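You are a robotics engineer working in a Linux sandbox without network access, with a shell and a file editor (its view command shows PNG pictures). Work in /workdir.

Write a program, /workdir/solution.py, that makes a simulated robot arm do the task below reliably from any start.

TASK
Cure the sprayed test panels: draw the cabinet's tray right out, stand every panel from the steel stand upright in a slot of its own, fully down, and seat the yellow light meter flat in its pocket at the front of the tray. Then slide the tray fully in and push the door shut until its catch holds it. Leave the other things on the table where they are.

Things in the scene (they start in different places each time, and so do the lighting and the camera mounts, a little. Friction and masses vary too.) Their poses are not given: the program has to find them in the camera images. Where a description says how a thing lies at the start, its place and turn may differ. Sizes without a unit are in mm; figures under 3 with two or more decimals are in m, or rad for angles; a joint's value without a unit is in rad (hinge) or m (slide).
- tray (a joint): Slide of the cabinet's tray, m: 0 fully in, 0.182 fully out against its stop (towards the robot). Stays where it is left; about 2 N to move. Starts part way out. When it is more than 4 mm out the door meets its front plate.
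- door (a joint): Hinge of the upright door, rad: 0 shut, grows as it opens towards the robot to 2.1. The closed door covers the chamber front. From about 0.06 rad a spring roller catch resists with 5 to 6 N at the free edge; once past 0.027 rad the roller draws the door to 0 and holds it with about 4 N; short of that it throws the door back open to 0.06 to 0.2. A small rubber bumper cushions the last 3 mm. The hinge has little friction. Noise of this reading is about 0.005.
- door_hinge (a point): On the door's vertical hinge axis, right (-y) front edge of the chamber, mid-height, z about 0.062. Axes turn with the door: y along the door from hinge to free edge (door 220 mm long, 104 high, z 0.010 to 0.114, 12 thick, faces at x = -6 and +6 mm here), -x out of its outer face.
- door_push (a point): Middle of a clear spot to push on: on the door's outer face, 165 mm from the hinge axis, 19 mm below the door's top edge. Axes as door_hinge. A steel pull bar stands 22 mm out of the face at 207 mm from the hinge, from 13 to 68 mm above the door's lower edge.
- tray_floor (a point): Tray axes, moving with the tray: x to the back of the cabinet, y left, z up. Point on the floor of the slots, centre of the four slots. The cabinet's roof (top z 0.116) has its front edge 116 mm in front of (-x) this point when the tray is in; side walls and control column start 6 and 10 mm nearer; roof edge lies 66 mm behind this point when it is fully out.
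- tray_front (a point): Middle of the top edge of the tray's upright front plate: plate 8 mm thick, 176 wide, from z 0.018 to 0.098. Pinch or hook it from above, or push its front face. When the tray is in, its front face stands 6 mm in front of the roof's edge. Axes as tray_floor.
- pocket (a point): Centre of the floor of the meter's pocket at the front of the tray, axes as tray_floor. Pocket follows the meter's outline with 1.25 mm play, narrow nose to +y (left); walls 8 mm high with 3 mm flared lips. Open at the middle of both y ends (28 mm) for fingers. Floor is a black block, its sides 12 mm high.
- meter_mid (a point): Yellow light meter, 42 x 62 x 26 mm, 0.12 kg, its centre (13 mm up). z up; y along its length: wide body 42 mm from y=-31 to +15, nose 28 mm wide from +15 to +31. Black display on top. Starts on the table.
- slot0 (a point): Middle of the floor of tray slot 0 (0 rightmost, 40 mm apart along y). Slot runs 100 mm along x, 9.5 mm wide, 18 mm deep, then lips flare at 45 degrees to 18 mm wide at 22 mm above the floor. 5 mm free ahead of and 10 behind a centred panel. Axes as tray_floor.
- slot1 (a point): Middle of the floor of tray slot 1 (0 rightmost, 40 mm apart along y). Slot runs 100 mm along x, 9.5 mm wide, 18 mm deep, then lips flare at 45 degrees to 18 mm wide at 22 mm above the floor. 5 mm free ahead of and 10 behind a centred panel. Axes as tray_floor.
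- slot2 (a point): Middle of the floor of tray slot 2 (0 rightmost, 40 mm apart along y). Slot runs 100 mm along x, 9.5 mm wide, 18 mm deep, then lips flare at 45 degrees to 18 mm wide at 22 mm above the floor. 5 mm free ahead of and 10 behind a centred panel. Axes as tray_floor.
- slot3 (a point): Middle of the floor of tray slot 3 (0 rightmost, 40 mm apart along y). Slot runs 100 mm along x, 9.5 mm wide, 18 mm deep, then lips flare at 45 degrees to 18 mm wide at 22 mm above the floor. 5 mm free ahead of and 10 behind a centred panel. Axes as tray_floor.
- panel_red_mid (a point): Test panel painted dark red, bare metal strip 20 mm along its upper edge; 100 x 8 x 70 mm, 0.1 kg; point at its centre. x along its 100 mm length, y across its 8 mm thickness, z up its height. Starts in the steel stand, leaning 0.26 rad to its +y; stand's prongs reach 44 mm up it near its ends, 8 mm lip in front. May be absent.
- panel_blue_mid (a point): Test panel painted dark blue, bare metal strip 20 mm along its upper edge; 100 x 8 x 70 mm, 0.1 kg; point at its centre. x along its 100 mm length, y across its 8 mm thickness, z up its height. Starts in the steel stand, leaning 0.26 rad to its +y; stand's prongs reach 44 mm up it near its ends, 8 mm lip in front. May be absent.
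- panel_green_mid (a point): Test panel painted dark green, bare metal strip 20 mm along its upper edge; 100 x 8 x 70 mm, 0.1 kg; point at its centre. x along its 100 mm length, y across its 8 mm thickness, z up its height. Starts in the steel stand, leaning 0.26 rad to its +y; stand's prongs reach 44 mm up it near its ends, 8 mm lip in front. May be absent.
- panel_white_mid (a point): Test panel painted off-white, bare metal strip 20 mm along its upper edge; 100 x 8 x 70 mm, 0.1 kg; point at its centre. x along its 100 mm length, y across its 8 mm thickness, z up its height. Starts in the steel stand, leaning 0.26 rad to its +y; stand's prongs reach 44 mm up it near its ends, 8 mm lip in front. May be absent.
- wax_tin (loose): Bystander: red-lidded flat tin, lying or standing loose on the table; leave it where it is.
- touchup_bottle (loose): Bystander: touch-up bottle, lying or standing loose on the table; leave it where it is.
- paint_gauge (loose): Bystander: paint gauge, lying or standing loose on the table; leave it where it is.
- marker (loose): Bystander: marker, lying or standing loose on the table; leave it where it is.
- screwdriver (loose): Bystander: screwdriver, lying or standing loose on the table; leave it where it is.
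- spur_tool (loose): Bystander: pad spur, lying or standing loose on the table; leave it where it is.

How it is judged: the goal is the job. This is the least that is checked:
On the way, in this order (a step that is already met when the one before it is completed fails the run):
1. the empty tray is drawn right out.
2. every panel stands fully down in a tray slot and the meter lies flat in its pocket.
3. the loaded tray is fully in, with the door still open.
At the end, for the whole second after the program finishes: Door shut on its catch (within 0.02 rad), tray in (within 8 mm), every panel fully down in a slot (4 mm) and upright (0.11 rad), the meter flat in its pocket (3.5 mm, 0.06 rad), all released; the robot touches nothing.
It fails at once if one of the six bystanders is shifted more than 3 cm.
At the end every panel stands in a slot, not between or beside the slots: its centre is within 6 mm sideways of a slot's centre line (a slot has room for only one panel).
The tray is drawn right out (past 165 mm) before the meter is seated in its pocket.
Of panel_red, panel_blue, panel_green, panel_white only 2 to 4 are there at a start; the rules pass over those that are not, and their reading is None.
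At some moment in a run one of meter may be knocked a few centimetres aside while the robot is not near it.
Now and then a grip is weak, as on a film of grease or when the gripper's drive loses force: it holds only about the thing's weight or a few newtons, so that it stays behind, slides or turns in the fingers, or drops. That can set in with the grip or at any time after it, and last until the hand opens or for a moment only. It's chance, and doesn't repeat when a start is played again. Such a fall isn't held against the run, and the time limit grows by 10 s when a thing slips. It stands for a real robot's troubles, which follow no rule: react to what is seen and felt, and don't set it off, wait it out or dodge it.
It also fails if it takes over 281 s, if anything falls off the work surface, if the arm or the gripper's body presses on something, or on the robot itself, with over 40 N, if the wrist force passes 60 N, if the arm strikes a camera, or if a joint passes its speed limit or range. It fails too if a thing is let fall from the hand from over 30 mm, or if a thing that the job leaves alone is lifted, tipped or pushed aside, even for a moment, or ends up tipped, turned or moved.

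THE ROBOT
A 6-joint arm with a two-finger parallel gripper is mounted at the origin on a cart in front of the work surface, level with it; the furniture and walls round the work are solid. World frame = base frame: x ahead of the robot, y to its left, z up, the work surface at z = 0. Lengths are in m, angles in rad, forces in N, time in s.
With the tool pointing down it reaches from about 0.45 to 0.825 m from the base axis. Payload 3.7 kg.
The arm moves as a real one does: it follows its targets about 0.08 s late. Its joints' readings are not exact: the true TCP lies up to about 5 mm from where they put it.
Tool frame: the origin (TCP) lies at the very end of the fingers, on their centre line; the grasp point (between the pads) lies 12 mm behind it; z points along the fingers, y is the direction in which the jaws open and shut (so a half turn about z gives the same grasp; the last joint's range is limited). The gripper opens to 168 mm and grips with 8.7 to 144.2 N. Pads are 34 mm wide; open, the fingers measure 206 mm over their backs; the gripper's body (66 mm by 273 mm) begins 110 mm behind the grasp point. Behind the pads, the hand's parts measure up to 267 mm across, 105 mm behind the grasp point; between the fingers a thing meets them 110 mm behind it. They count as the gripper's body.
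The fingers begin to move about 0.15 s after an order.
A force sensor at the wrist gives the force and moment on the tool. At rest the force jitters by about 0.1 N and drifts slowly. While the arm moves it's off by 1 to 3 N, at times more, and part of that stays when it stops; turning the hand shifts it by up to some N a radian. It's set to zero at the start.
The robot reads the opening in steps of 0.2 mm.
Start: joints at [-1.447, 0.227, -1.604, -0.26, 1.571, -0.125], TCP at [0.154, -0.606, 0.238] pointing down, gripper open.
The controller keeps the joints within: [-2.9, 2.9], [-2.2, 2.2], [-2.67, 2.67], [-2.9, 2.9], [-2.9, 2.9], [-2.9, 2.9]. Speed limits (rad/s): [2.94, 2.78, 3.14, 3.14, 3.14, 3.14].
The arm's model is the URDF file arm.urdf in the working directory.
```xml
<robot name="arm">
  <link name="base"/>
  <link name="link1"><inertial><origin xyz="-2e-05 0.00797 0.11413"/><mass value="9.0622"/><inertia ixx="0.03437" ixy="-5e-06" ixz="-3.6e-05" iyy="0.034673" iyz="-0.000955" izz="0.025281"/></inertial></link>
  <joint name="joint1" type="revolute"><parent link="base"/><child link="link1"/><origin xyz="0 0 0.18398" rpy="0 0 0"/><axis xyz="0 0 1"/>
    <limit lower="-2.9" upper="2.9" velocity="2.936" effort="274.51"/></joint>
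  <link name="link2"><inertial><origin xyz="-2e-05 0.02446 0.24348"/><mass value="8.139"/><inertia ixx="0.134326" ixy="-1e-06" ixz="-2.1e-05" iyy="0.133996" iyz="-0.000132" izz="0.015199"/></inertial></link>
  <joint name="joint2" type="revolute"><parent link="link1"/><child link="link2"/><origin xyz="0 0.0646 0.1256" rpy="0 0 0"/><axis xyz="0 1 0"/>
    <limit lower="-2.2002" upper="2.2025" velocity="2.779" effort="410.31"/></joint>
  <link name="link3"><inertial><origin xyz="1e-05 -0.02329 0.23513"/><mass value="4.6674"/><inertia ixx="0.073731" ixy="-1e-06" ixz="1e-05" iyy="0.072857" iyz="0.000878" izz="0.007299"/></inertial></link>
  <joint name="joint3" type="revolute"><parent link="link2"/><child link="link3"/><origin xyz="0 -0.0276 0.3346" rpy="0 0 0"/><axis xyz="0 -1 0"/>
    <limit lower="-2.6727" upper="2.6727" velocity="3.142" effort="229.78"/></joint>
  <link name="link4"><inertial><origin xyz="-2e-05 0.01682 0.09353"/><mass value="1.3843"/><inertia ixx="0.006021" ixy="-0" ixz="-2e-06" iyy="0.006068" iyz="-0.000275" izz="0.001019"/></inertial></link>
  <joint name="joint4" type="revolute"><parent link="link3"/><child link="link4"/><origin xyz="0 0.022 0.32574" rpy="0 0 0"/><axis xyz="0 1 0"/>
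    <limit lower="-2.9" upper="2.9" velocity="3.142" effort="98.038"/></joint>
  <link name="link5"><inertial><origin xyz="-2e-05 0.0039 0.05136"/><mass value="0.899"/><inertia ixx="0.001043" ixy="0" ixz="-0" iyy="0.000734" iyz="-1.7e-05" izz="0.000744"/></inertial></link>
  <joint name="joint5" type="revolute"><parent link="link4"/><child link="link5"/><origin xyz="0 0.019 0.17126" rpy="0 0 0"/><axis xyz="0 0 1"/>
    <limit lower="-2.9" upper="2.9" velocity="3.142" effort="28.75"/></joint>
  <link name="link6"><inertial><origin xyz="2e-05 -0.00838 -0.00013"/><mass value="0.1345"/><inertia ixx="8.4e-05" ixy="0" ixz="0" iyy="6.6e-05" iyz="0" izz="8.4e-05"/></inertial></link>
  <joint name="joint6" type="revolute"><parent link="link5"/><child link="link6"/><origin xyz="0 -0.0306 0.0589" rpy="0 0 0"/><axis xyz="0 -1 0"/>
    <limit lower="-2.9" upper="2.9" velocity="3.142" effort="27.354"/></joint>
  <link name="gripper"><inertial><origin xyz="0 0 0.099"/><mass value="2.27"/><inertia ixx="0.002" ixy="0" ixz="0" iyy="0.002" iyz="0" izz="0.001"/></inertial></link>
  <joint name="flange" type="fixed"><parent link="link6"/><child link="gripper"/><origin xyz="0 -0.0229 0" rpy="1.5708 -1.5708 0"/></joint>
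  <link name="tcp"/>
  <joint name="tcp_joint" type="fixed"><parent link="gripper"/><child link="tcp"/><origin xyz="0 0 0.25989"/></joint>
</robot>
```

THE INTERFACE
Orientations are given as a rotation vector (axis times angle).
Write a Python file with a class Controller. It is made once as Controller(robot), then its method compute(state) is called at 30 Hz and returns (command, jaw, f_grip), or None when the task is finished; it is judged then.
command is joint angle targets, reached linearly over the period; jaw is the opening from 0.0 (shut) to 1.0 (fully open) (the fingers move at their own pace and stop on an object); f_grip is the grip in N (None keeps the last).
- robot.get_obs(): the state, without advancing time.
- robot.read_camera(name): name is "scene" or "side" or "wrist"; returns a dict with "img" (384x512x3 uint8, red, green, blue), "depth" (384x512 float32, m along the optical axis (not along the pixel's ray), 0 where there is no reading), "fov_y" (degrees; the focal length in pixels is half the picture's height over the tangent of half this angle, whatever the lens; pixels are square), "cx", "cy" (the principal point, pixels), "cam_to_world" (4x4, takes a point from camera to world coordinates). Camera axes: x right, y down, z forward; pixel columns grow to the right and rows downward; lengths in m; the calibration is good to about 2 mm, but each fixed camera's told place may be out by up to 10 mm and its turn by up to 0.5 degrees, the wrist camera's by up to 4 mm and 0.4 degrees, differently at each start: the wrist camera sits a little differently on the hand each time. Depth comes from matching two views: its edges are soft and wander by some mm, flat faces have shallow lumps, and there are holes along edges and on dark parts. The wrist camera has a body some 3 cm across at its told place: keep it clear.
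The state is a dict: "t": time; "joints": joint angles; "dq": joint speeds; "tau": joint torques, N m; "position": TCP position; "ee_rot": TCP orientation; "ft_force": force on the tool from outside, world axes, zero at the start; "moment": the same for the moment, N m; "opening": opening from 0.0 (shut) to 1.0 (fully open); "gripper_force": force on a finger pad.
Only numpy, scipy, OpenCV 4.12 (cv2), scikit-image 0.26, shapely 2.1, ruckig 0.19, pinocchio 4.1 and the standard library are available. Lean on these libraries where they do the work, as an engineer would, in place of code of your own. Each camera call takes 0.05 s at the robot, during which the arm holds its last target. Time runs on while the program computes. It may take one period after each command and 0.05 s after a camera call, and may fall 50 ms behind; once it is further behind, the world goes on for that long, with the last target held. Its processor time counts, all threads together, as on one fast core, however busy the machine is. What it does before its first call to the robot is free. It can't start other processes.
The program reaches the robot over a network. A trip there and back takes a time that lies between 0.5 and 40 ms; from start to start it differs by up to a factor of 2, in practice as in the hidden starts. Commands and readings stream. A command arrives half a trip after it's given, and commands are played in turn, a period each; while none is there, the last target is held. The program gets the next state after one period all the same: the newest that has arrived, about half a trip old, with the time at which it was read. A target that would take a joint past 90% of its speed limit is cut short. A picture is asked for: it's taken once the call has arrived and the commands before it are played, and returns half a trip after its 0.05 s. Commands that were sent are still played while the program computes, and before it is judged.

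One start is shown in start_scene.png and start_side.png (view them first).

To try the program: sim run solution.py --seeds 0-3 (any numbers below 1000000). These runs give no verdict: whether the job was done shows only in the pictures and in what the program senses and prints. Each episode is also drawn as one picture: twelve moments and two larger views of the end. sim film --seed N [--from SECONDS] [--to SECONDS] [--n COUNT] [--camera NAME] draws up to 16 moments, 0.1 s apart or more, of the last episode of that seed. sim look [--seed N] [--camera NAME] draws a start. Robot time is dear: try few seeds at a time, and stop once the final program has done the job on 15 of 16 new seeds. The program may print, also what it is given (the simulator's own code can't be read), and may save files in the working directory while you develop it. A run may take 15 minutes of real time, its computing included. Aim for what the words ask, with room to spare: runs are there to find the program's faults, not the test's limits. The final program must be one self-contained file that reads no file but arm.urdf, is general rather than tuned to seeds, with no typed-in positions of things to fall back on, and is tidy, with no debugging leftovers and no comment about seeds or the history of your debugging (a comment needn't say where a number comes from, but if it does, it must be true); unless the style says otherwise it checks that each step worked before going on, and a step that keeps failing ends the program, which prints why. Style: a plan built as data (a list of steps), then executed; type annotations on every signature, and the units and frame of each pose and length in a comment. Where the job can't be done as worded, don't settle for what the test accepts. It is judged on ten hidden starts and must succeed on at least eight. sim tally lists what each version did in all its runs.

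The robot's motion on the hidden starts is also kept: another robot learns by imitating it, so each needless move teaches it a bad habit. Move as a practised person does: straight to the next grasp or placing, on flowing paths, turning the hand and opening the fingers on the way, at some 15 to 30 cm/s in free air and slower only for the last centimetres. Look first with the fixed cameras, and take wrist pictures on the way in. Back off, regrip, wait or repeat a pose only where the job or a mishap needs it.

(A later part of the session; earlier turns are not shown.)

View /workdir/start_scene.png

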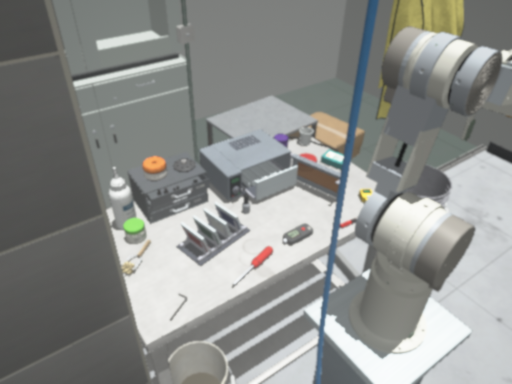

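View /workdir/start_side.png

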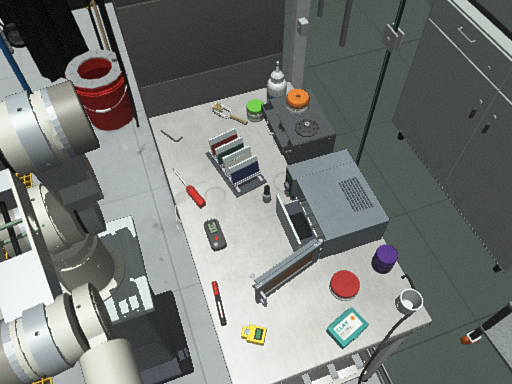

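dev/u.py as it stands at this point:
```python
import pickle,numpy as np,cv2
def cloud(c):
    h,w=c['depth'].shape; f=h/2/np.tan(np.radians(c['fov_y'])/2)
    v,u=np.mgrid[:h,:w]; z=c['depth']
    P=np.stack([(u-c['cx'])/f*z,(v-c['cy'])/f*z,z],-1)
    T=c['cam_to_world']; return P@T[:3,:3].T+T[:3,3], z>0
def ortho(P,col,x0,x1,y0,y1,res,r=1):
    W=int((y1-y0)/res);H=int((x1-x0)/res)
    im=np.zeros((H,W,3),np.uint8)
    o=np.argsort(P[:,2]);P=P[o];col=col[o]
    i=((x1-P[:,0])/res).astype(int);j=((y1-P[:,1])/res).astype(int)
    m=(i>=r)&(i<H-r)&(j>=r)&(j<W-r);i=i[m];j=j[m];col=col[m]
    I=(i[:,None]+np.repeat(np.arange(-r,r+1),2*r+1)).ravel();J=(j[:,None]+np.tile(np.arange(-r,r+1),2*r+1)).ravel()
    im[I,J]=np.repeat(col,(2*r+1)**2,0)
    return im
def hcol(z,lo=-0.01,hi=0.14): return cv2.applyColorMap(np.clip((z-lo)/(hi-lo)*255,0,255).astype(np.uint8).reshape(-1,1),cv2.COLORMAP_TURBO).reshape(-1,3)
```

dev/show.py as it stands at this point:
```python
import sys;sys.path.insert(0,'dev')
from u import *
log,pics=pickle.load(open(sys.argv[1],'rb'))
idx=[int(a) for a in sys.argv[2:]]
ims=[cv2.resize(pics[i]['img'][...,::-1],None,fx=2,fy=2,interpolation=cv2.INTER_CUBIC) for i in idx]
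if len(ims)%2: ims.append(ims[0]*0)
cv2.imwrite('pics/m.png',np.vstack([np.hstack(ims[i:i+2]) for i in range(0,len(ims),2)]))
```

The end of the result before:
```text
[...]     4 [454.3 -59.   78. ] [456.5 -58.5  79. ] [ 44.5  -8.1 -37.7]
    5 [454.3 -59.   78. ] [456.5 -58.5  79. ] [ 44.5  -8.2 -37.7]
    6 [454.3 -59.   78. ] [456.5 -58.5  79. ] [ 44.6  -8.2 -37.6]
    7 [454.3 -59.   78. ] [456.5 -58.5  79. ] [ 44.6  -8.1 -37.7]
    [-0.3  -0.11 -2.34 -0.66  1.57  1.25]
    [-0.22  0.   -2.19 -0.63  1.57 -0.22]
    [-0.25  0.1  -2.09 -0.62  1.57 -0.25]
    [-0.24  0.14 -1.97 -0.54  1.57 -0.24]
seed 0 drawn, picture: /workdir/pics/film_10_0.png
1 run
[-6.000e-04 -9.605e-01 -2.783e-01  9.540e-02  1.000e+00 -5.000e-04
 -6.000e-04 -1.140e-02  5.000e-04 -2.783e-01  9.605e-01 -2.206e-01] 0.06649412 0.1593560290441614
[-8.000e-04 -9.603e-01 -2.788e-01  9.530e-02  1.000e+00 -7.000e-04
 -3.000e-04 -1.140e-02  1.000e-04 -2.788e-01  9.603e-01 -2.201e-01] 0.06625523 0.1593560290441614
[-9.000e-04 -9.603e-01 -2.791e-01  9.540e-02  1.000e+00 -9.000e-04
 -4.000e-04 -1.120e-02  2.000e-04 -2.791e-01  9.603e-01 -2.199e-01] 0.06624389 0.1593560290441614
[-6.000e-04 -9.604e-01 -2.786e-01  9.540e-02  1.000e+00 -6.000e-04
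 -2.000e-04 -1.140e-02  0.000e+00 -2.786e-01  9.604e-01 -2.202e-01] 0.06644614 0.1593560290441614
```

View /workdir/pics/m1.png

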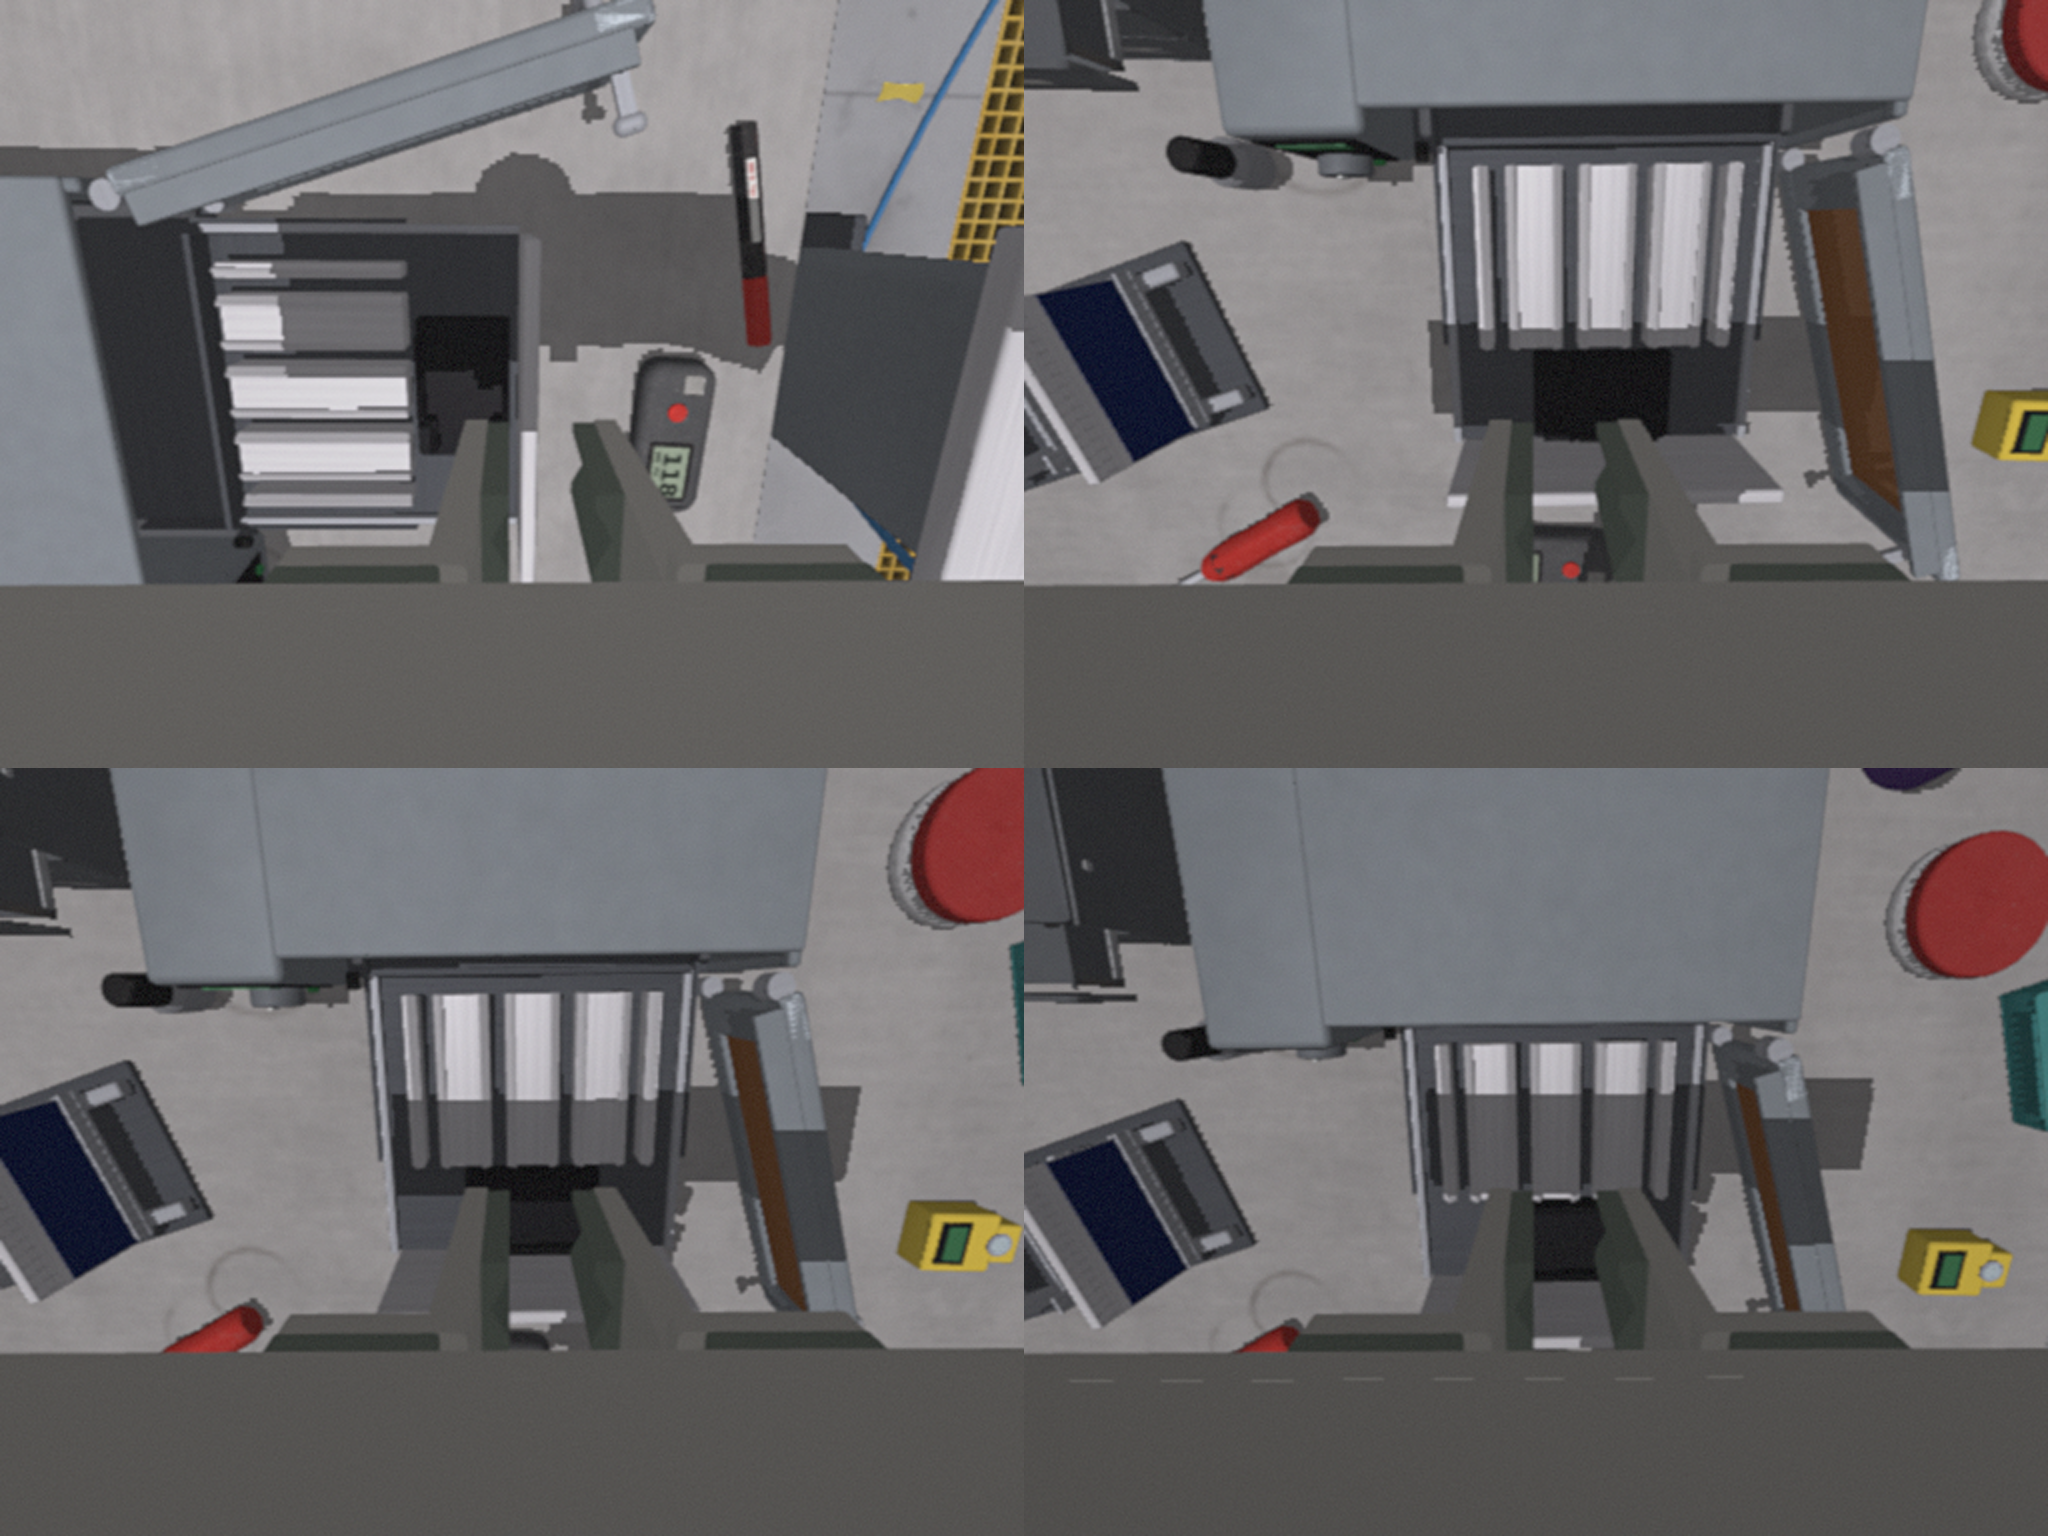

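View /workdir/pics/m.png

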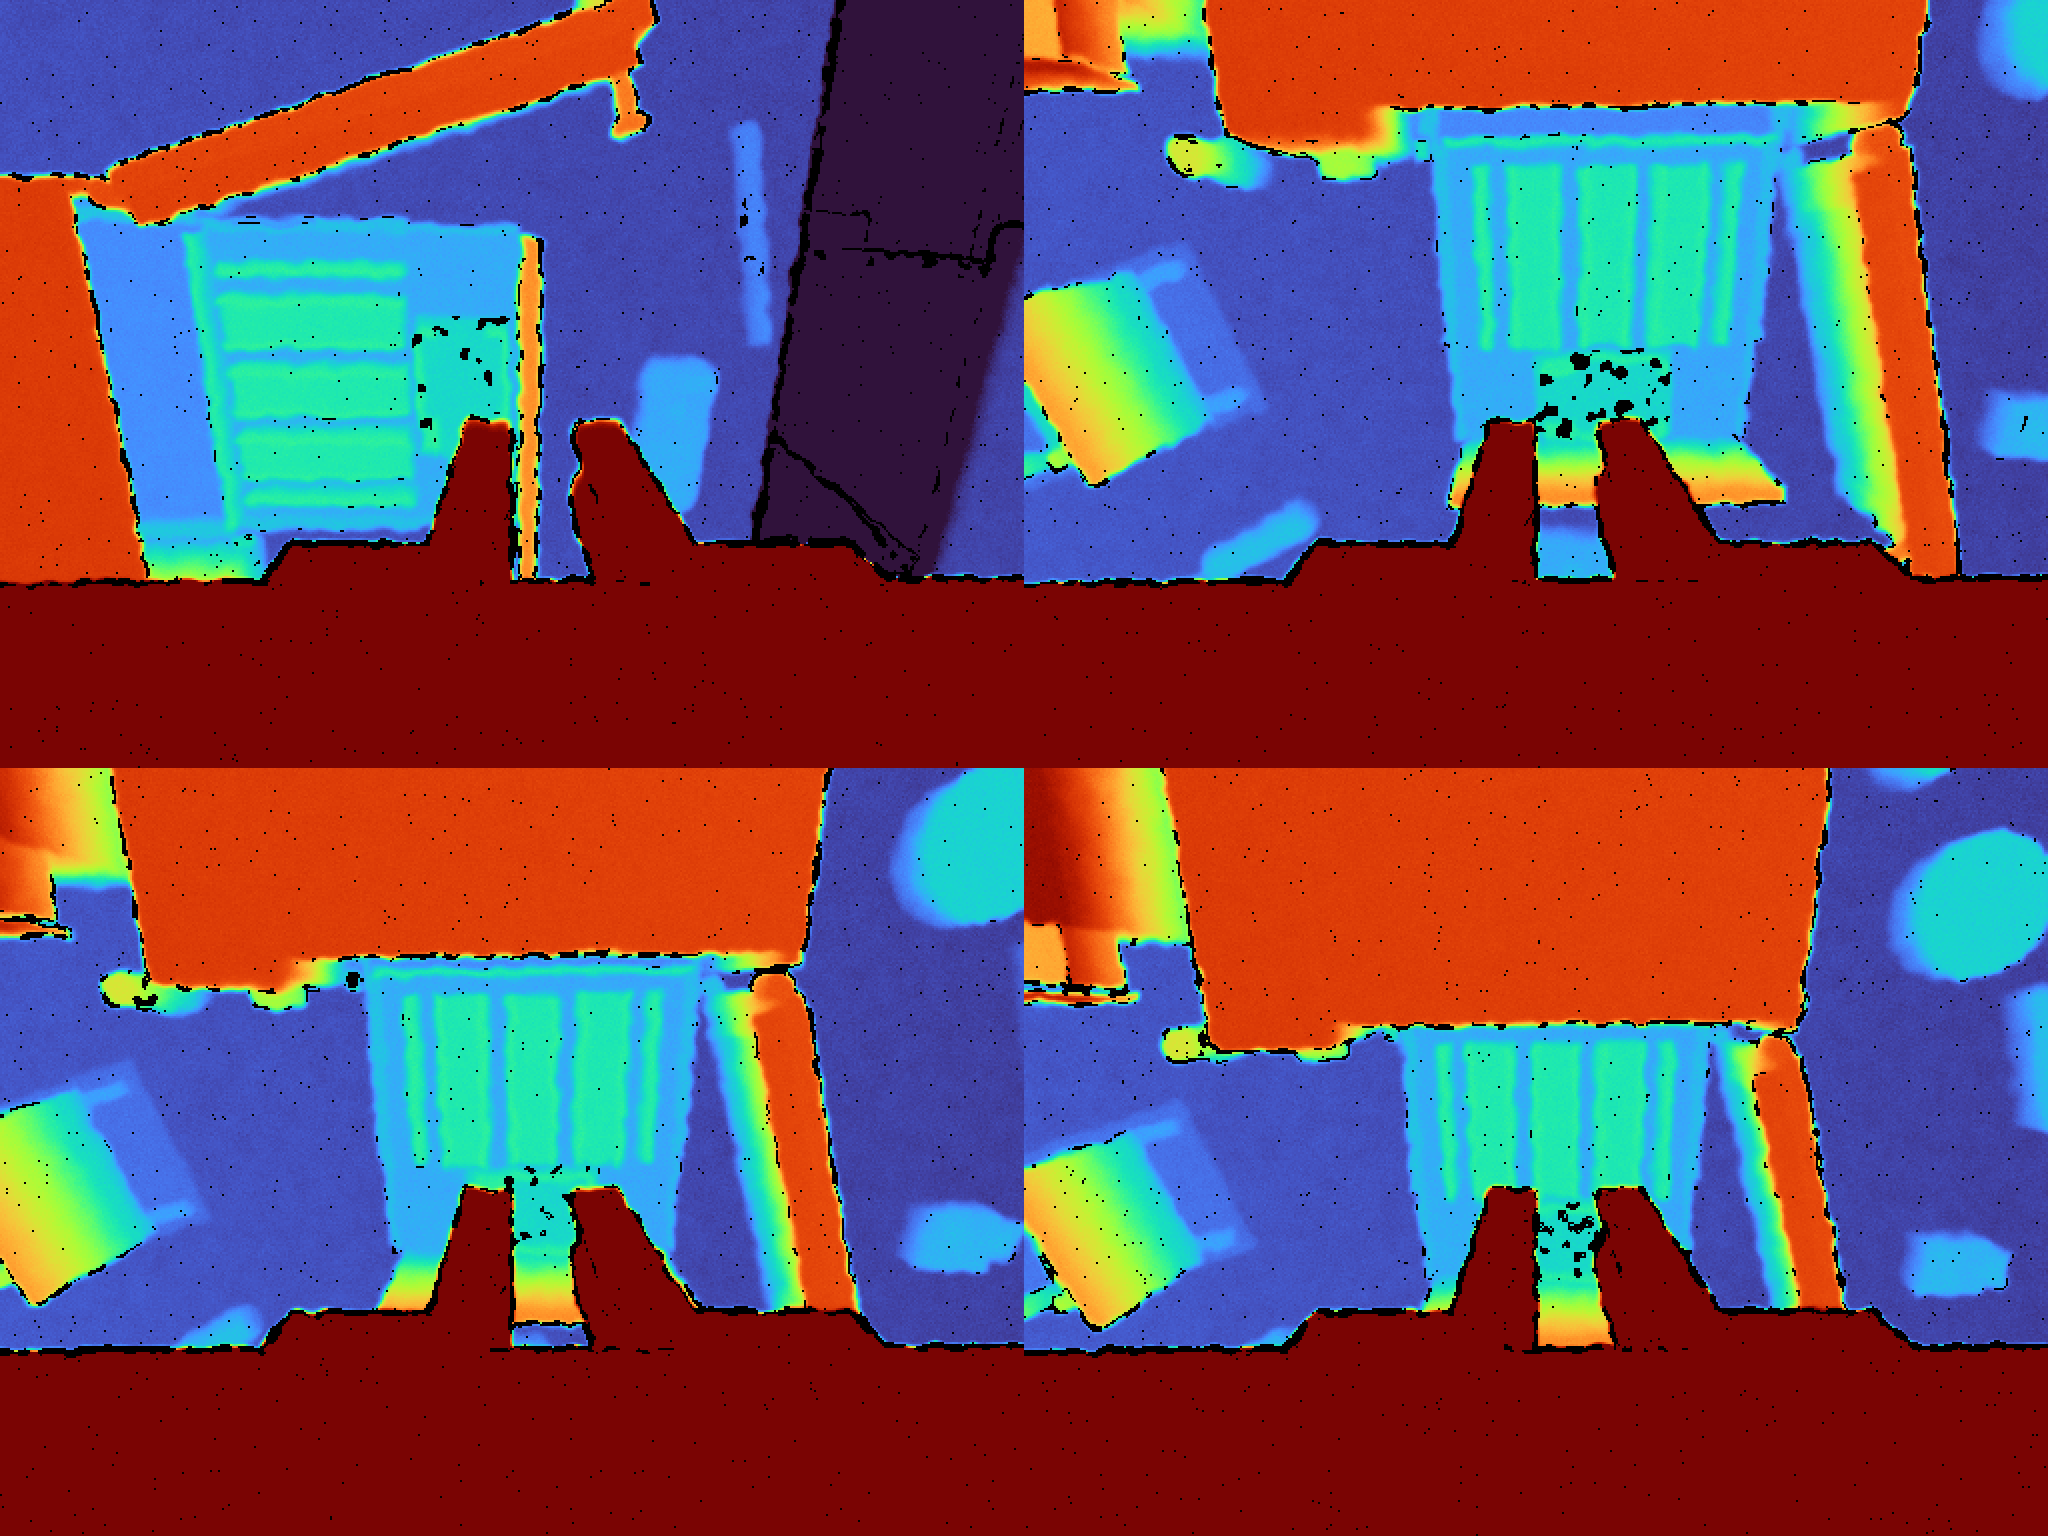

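```bash
cd /workdir; cat > dev/c1.py <<'E'
import sys;sys.path.insert(0,'dev')
from u import *
import glob
from scipy.spatial.transform import Rotation as Rot
np.set_printoptions(precision=2,suppress=True,linewidth=200)
def mode(v,w=0.001):
    m=np.median(v)
    for _ in range(6): m=v[abs(v-m)<w*2].mean()
    return m
def cal(c,st):
    P,m=cloud(c);R=Rot.from_rotvec(st['ee_rot']).as_matrix()
    Q=((P-st['position'])@R)[m&(c['depth']<0.27)]
    B=Q[(Q[:,2]<-0.14)&(abs(Q[:,0]-0.033)<0.008)]
    k=np.linalg.lstsq(np.c_[np.ones(len(B)),B[:,1],B[:,2]+0.15],B[:,0],rcond=None)[0]
    out=[k[0]*1e3,k[1]*1e3,k[2]*1e3];w=st['opening']*0.084
    ys=[];zs=[];xs=[];y2=[]
    for s in(-1,1):
        F=Q[(abs(Q[:,2]+0.088)<0.012)&(Q[:,0]<0.010)&(abs(s*Q[:,1]-w-0.009)<0.007)];ys.append(mode(F[:,1]))
        c0=ys[-1]
        F=Q[(abs(Q[:,2]+0.067)<0.006)&(abs(Q[:,0])<0.010)&(abs(Q[:,1]-c0+s*0.003)<0.0015)];zs.append(mode(F[:,2]))
        F=Q[(abs(Q[:,2]+0.04)<0.02)&(abs(Q[:,0]-0.017)<0.008)&(abs(Q[:,1]-c0)<0.005)];xs.append(mode(F[:,0]))
        F=Q[(abs(Q[:,2]+0.035)<0.02)&(abs(Q[:,0]-xs[-1]+0.015)<0.011)&(abs(Q[:,1]-c0+s*0.006)<0.006)];y2.append(np.mean(F[:,1]))
    return np.r_[out,np.mean(ys)*1e3,(np.diff(ys)/2-w)*1e3,np.mean(y2)*1e3,np.array(zs)*1e3,np.array(xs)*1e3]
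if __name__=='__main__':
  for f in sorted(glob.glob('data/cap*')):
    d=pickle.load(open(f,'rb'));print(cal(d['wrist'],d['st']))
  for f in glob.glob('data/s[12]*'):
    log,pics=pickle.load(open(f,'rb'))
    for c in pics:
        if c['name']=='wrist' and c['st']['opening']>0.1:
            P,m=cloud(c);P=P[m&(abs(P[...,2])<0.01)]
            for _ in range(3):
                A=np.c_[np.ones(len(P)),P[:,:2]-c['st']['position'][:2]];k=np.linalg.lstsq(A,P[:,2],rcond=None)[0];r=A@k-P[:,2];P=P[abs(r)<0.002]
            print(cal(c,c['st']),k*1e3,r.std()*1e3)
E
python dev/c1.py 2>&1 | grep -v -i warn
```

```text
[ 31.03   1.32  -2.99   1.4    8.35   1.08 -66.8  -65.54  14.55  14.68]
[ 33.1   -0.34  -4.07   0.09   9.     0.35 -66.33 -65.69  16.87  16.29]
[ 29.54  -3.46   1.22   0.86   9.17   0.95 -63.19 -63.6   13.35  12.69]
[ 33.73   3.22  -3.47   0.53   8.86   0.22 -61.69 -61.67  16.83  17.4 ]
[ 31.28   1.27  -3.31  -2.44   9.    -2.33 -65.02 -64.63  14.7   14.77]
[ 35.77  -3.64  -2.21   1.24   8.4    1.29 -63.29 -63.49  19.68  18.92]
[ 32.83   0.85  -3.97   1.45   8.77   1.41 -67.45 -67.09  16.37  16.36]
[ 32.96   3.73  -8.17  -0.72   8.81  -0.61 -65.55 -65.6   15.98  16.34]
[ 30.97   1.8   -3.42   1.22   8.64   1.5  -66.4  -65.67  14.21  14.73] [2.02 3.59 7.06] 0.7757603615386103
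[ 30.93   1.51  -3.     1.58   8.56   2.04 -66.25 -65.96  14.15  14.66] [2.06 5.32 3.04] 0.830272425149967
[ 31.1    1.33  -2.9    1.73   8.58   1.88 -66.03 -65.91  14.46  14.68] [2.07 5.15 3.43] 0.78953030625642
[ 31.05   1.46  -2.96   1.45   8.59   1.87 -66.62 -66.26  14.25  14.9 ] [ 2.08 -1.88  7.54] 0.8234857740075017
[ 30.9    1.9   -4.55   1.13   8.51   1.49 -65.99 -65.78  14.1   14.6 ] [ 2.09 -4.37  5.69] 0.8125873284471342
[ 31.01   1.61  -2.25   1.36   8.6    1.68 -66.22 -65.85  14.06  14.74] [ 2.22 -3.56  6.18] 0.7619625032607961
[ 31.03   1.41  -2.53   1.67   8.57   1.52 -66.55 -66.19  14.15  14.75] [1.91 5.63 3.58] 0.7824389528511899
[ 30.95   1.44  -3.69   1.58   8.66   1.55 -66.1  -65.95  14.11  14.5 ] [ 1.98 -1.83  7.38] 0.7626397500110558
[ 31.     1.22  -3.89   1.84   8.7    1.76 -65.95 -65.75  14.05  14.67] [ 2.03 -1.9   7.37] 0.7676858213448187
[ 31.04   1.61  -1.66   1.66   8.71   1.78 -66.07 -65.96  14.39  14.9 ] [ 2.08 -1.96  7.43] 0.780196677909923
```

```bash
cd /workdir; cat > dev/g1.py <<'E'
import sys;sys.path.insert(0,'dev')
from c1 import *
def world(c):
    k=cal(c,c['st']);t=np.array([0.0164-k[8:10].mean()/1e3,-k[3]/1e3,-0.065-k[6:8].mean()/1e3])
    R=Rot.from_rotvec(c['st']['ee_rot']).as_matrix()
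    P,m=cloud(c);Q=(P-c['st']['position'])@R;m&=Q[...,2]>0.012
    P=P[m]+R@t;col=c['img'][m];o=c['st']['position']-R[:,2]*0.06
    T=P[abs(P[:,2])<0.01]
    for _ in range(3):
        A=np.c_[np.ones(len(T)),T[:,:2]-o[:2]];k=np.linalg.lstsq(A,T[:,2],rcond=None)[0];T=T[abs(A@k-T[:,2])<0.002]
    P=(P-o)@Rot.from_rotvec([-k[2],k[1],0]).as_matrix().T+o;P[:,2]-=k[0]
    return P,col
def grid(im,x0,x1,y0,y1,res):
    for x in np.arange(np.ceil(x0*50),x1*50)/50: i=int((x1-x)/res);cv2.line(im,(0,i),(im.shape[1],i),(90,90,90));cv2.putText(im,f'{x*1e3:.0f}',(0,i),0,.45,(255,255,255))
    for y in np.arange(np.ceil(y0*50),y1*50)/50: j=int((y1-y)/res);cv2.line(im,(j,0),(j,im.shape[0]),(90,90,90));cv2.putText(im,f'{y*1e3:.0f}',(j,12),0,.45,(255,255,255))
    return im
if __name__=='__main__':
    log,p2=pickle.load(open(glob.glob('data/s2*')[0],'rb'));log,p1=pickle.load(open(glob.glob('data/s1*')[0],'rb'))
    o=np.array([0.5745,-0.057,0]);R=Rot.from_rotvec([0,0,0.018]).as_matrix()
    a=(-0.17,0.13,-0.2,0.2,0.0004);ims=[]
    for c in (p2[1],p2[2]):
        P,col=world(c);P=(P-o)@R
        ims.append(np.hstack([grid(ortho(P,hcol(P[:,2],0.0,0.125),*a),*a),grid(ortho(P,(col[:,::-1]/255)**.6*255,*a),*a)]))
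        m=(abs(P[:,0])<0.035)&(abs(P[:,1])<0.095)&(P[:,2]<0.06)
        print([ (int(y),round(np.median(P[m&(abs(P[:,1]*1e3-y)<1),2])*1e3,1).item()) for y in range(-94,95,2)])
        m=(abs(P[:,1])<0.01)&(P[:,2]<0.13)
        print([ (int(y),round(np.median(P[m&(abs(P[:,0]*1e3-y)<1),2])*1e3,1).item()) for y in range(-126,75,2)])
    cv2.imwrite('pics/m.png',np.vstack(ims))
E
python dev/g1.py 2>&1 | grep -v -i warn
```

View /workdir/pics/m.png

```text
  return _methods._mean(a, axis=axis, dtype=dtype,
  ret = ret.dtype.type(ret / rcount)
[(-94, 24.5), (-92, 25.8), (-90, 24.2), (-88, 22.0), (-86, 21.9), (-84, 21.9), (-82, 21.7), (-80, 21.7), (-78, 21.9), (-76, 24.2), (-74, 36.9), (-72, 41.5), (-70, 42.2), (-68, 39.2), (-66, 33.3), (-64, 25.5), (-62, 22.2), (-60, 22.1), (-58, 24.3), (-56, 37.8), (-54, 42.4), (-52, 42.3), (-50, 40.7), (-48, 40.1), (-46, 40.0), (-44, 39.9), (-42, 39.6), (-40, 39.7), (-38, 39.7), (-36, 39.8), (-34, 40.2), (-32, 41.3), (-30, 42.4), (-28, 40.8), (-26, 36.4), (-24, 29.5), (-22, 24.3), (-20, 22.1), (-18, 27.0), (-16, 38.6), (-14, 42.2), (-12, 41.8), (-10, 40.9), (-8, 39.7), (-6, 39.8), (-4, 39.8), (-2, 39.7), (0, 39.9), (2, 39.8), (4, 39.8), (6, 40.0), (8, 41.3), (10, 41.9), (12, 40.1), (14, 35.4), (16, 32.7), (18, 27.9), (20, 26.2), (22, 29.2), (24, 38.9), (26, 42.4), (28, 42.1), (30, 41.5), (32, 40.2), (34, 39.7), (36, 39.8), (38, 39.7), (40, 39.7), (42, 39.6), (44, 39.6), (46, 40.0), (48, 40.7), (50, 41.0), (52, 39.0), (54, 36.8), (56, 33.3), (58, 30.3), (60, 28.2), (62, 31.3), (64, 38.1), (66, 41.7), (68, 40.8), (70, 37.9), (72, 35.5), (74, 33.9), (76, 29.9), (78, 27.7), (80, 25.0), (82, 23.2), (84, 22.6), (86, 24.2), (88, 26.1), (90, 26.6), (92, 25.8), (94, 24.3)]
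[(-126, 40.9), (-124, nan), (-122, 86.9), (-120, 94.7), (-118, 97.1), (-116, 96.6), (-114, 71.0), (-112, 29.5), (-110, 26.3), (-108, 37.5), (-106, 41.8), (-104, 38.1), (-102, 35.6), (-100, 34.3), (-98, 34.1), (-96, 34.0), (-94, 33.9), (-92, 34.0), (-90, 34.1), (-88, 34.2), (-86, 34.1), (-84, 34.2), (-82, 33.8), (-80, 33.8), (-78, 33.8), (-76, 33.7), (-74, 33.4), (-72, 33.5), (-70, 33.9), (-68, 34.1), (-66, 33.9), (-64, 33.7), (-62, 34.3), (-60, 36.5), (-58, 41.1), (-56, 41.3), (-54, 35.6), (-52, 29.4), (-50, 30.6), (-48, 39.0), (-46, 40.3), (-44, 40.1), (-42, 40.0), (-40, 39.9), (-38, 40.0), (-36, 39.9), (-34, 40.2), (-32, 40.0), (-30, 40.0), (-28, 39.8), (-26, 40.2), (-24, 39.8), (-22, 40.1), (-20, 40.0), (-18, 40.3), (-16, 39.6), (-14, 39.8), (-12, 39.9), (-10, 39.5), (-8, 39.6), (-6, 39.7), (-4, 39.8), (-2, 40.4), (0, 39.9), (2, 39.7), (4, 40.1), (6, 40.1), (8, 40.0), (10, 39.7), (12, 40.0), (14, 40.3), (16, 40.6), (18, 40.0), (20, 39.9), (22, 39.9), (24, 39.9), (26, 39.8), (28, 39.8), (30, 39.8), (32, 40.2), (34, 39.9), (36, 40.2), (38, 40.1), (40, 39.8), (42, 39.8), (44, 40.3), (46, 39.6), (48, 39.2), (50, 37.0), (52, 33.5), (54, 30.8), (56, 28.3), (58, 30.9), (60, 36.3), (62, 39.4), (64, 38.2), (66, 34.5), (68, 32.4), (70, 107.1), (72, 103.8), (74, 24.5)]
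[(-94, 26.4), (-92, 26.6), (-90, 25.2), (-88, 22.4), (-86, 22.0), (-84, 22.1), (-82, 22.6), (-80, 24.9), (-78, 28.2), (-76, 32.4), (-74, 35.7), (-72, 39.7), (-70, 41.9), (-68, 40.8), (-66, 30.8), (-64, 23.6), (-62, 26.2), (-60, 30.2), (-58, 33.7), (-56, 38.0), (-54, 41.7), (-52, 42.2), (-50, 40.6), (-48, 40.1), (-46, 39.9), (-44, 39.9), (-42, 40.1), (-40, 40.0), (-38, 39.9), (-36, 39.9), (-34, 40.5), (-32, 41.7), (-30, 42.6), (-28, 41.6), (-26, 31.4), (-24, 22.1), (-22, 23.2), (-20, 26.4), (-18, 32.0), (-16, 37.7), (-14, 41.4), (-12, 42.2), (-10, 40.8), (-8, 39.7), (-6, 39.7), (-4, 39.6), (-2, 39.7), (0, 39.7), (2, 39.8), (4, 40.0), (6, 40.2), (8, 41.5), (10, 42.5), (12, 41.1), (14, 31.1), (16, 22.5), (18, 21.8), (20, 22.1), (22, 25.1), (24, 32.2), (26, 39.9), (28, 42.4), (30, 41.6), (32, 40.1), (34, 39.8), (36, 39.5), (38, 40.0), (40, 39.8), (42, 39.9), (44, 40.0), (46, 40.2), (48, 41.7), (50, 42.5), (52, 39.5), (54, 31.0), (56, 24.0), (58, 22.3), (60, 22.2), (62, 23.8), (64, 34.8), (66, 41.9), (68, 42.0), (70, 39.4), (72, 32.6), (74, 25.3), (76, 22.8), (78, 21.8), (80, 21.8), (82, 21.9), (84, 21.9), (86, 23.2), (88, 26.1), (90, 26.4), (92, 25.7), (94, 21.3)]
[(-126, 86.1), (-124, nan), (-122, 95.8), (-120, nan), (-118, nan), (-116, nan), (-114, 58.0), (-112, 45.4), (-110, 57.9), (-108, 59.2), (-106, 45.0), (-104, 42.9), (-102, 36.8), (-100, 37.0), (-98, 35.5), (-96, 55.9), (-94, 35.0), (-92, 34.1), (-90, 34.0), (-88, 33.8), (-86, 33.9), (-84, 33.6), (-82, 33.4), (-80, 33.8), (-78, 33.8), (-76, 33.7), (-74, 34.1), (-72, 33.8), (-70, 34.5), (-68, 33.9), (-66, 34.1), (-64, 33.7), (-62, 34.4), (-60, 35.9), (-58, 38.5), (-56, 41.4), (-54, 34.7), (-52, 27.3), (-50, 31.7), (-48, 35.2), (-46, 38.8), (-44, 39.9), (-42, 39.7), (-40, 39.8), (-38, 40.1), (-36, 39.5), (-34, 39.9), (-32, 40.0), (-30, 40.0), (-28, 40.0), (-26, 40.1), (-24, 40.2), (-22, 40.0), (-20, 40.1), (-18, 39.8), (-16, 39.8), (-14, 40.4), (-12, 40.1), (-10, 40.0), (-8, 39.9), (-6, 40.0), (-4, 40.1), (-2, 40.1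), (0, 40.0), (2, 39.7), (4, 39.7), (6, 40.3), (8, 40.0), (10, 39.8), (12, 39.8), (14, 39.8), (16, 39.8), (18, 39.7), (20, 39.9), (22, 40.0), (24, 39.8), (26, 40.1), (28, 39.9), (30, 39.8), (32, 39.7), (34, 40.0), (36, 40.1), (38, 39.8), (40, 39.6), (42, 39.9), (44, 39.6), (46, 39.8), (48, 39.3), (50, 33.9), (52, 25.6), (54, 22.5), (56, 22.1), (58, 22.9), (60, 32.4), (62, 39.3), (64, 35.6), (66, 107.9), (68, 114.2), (70, 115.1), (72, 115.2), (74, 115.3)]
```

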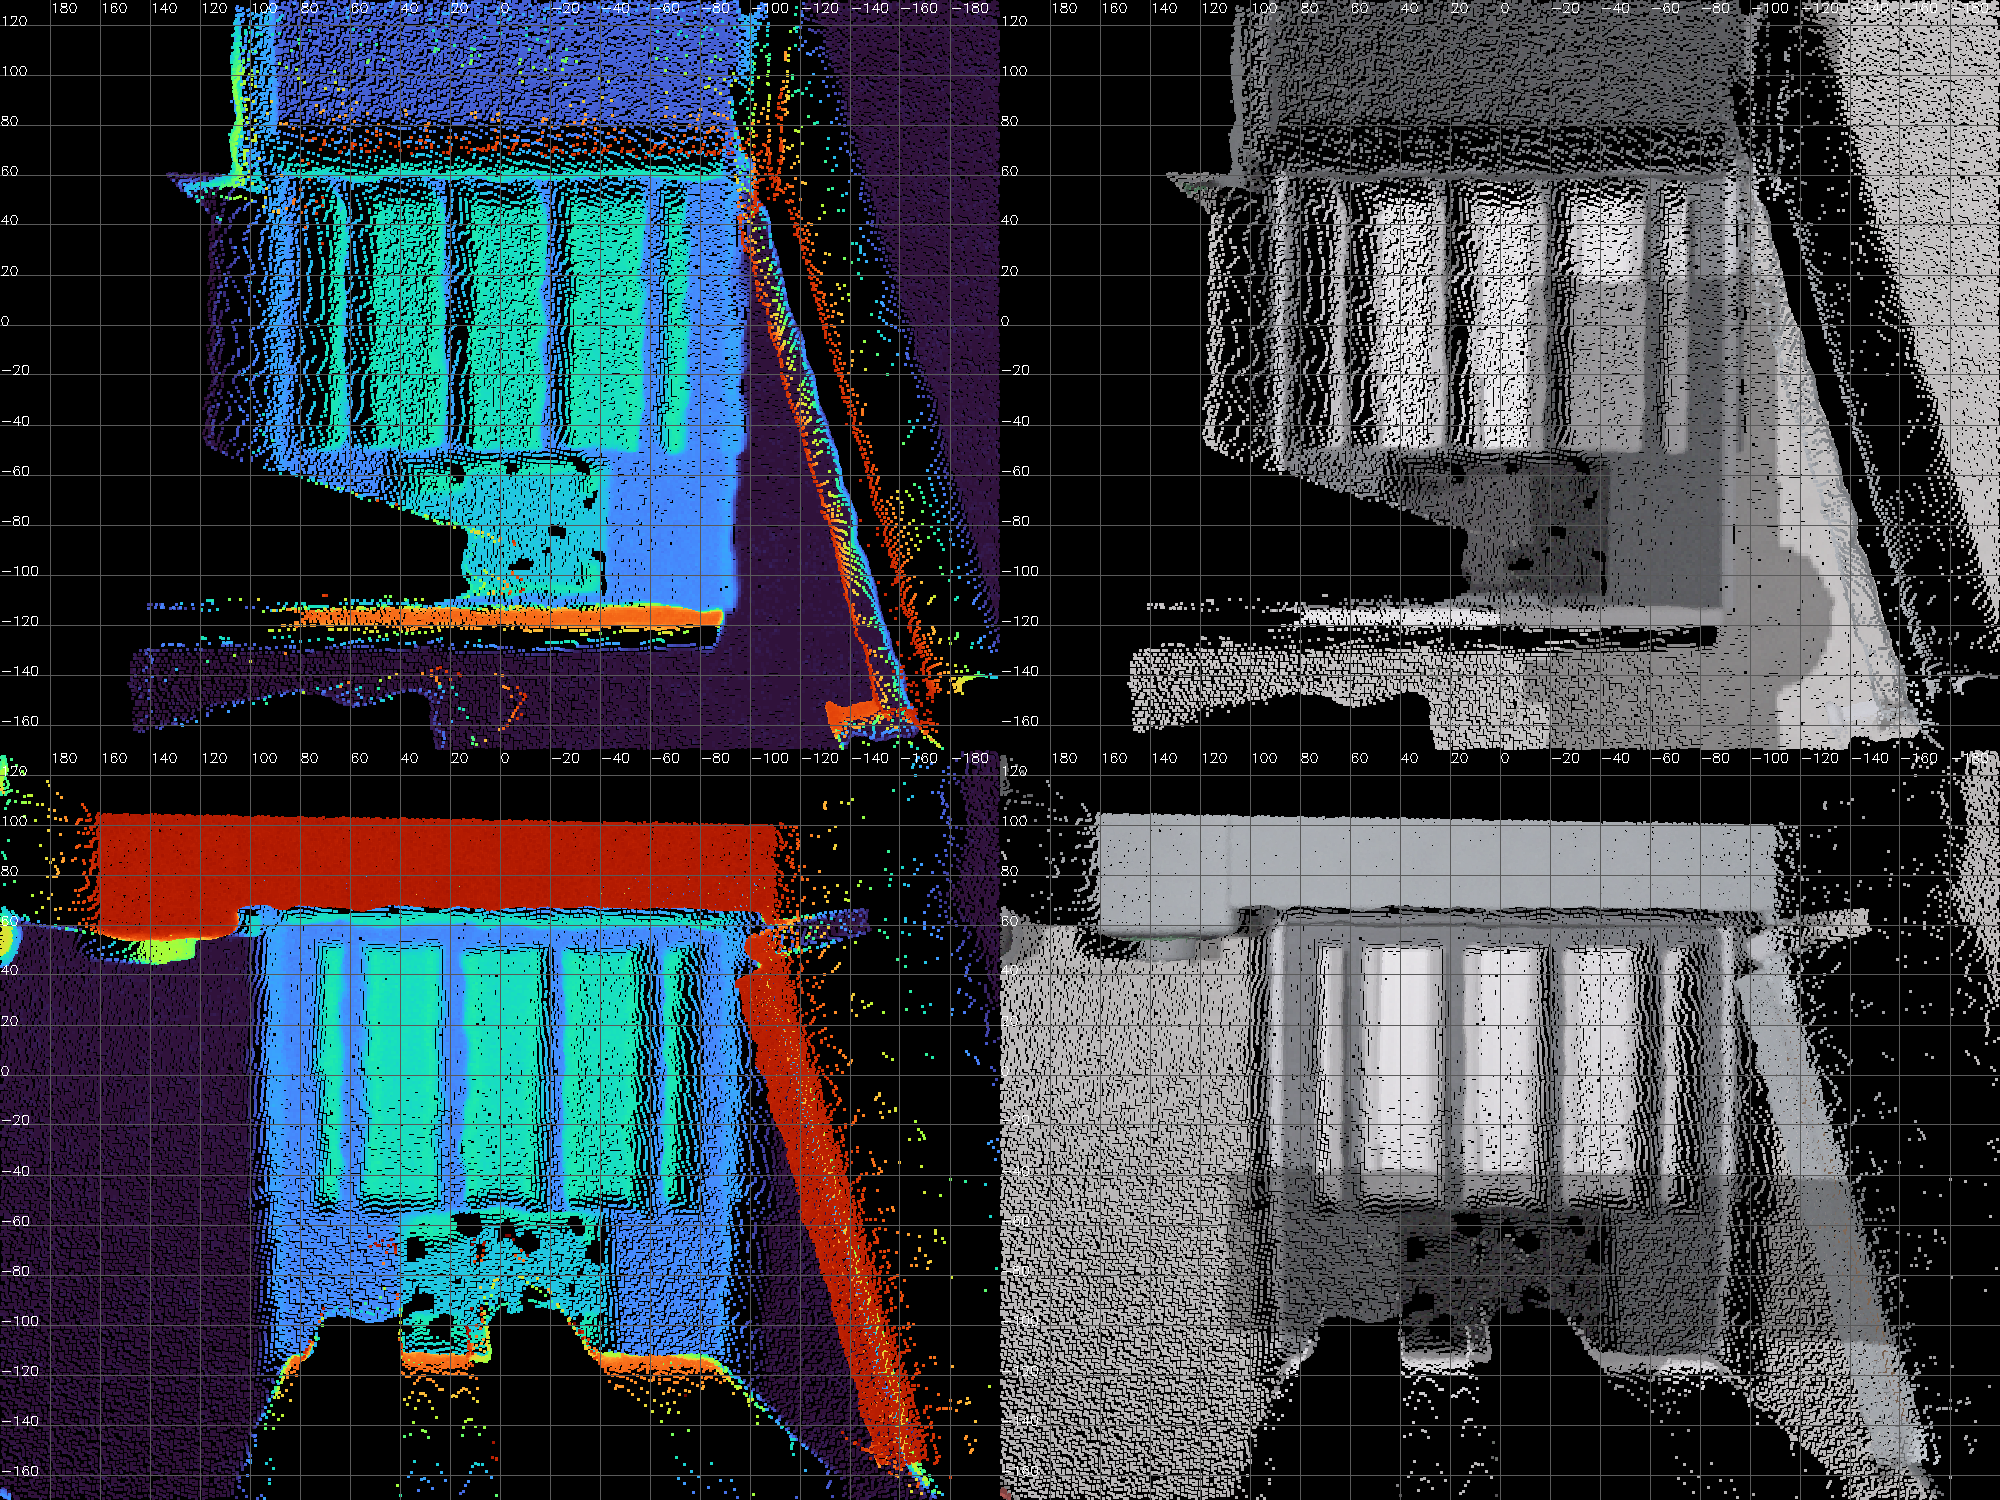

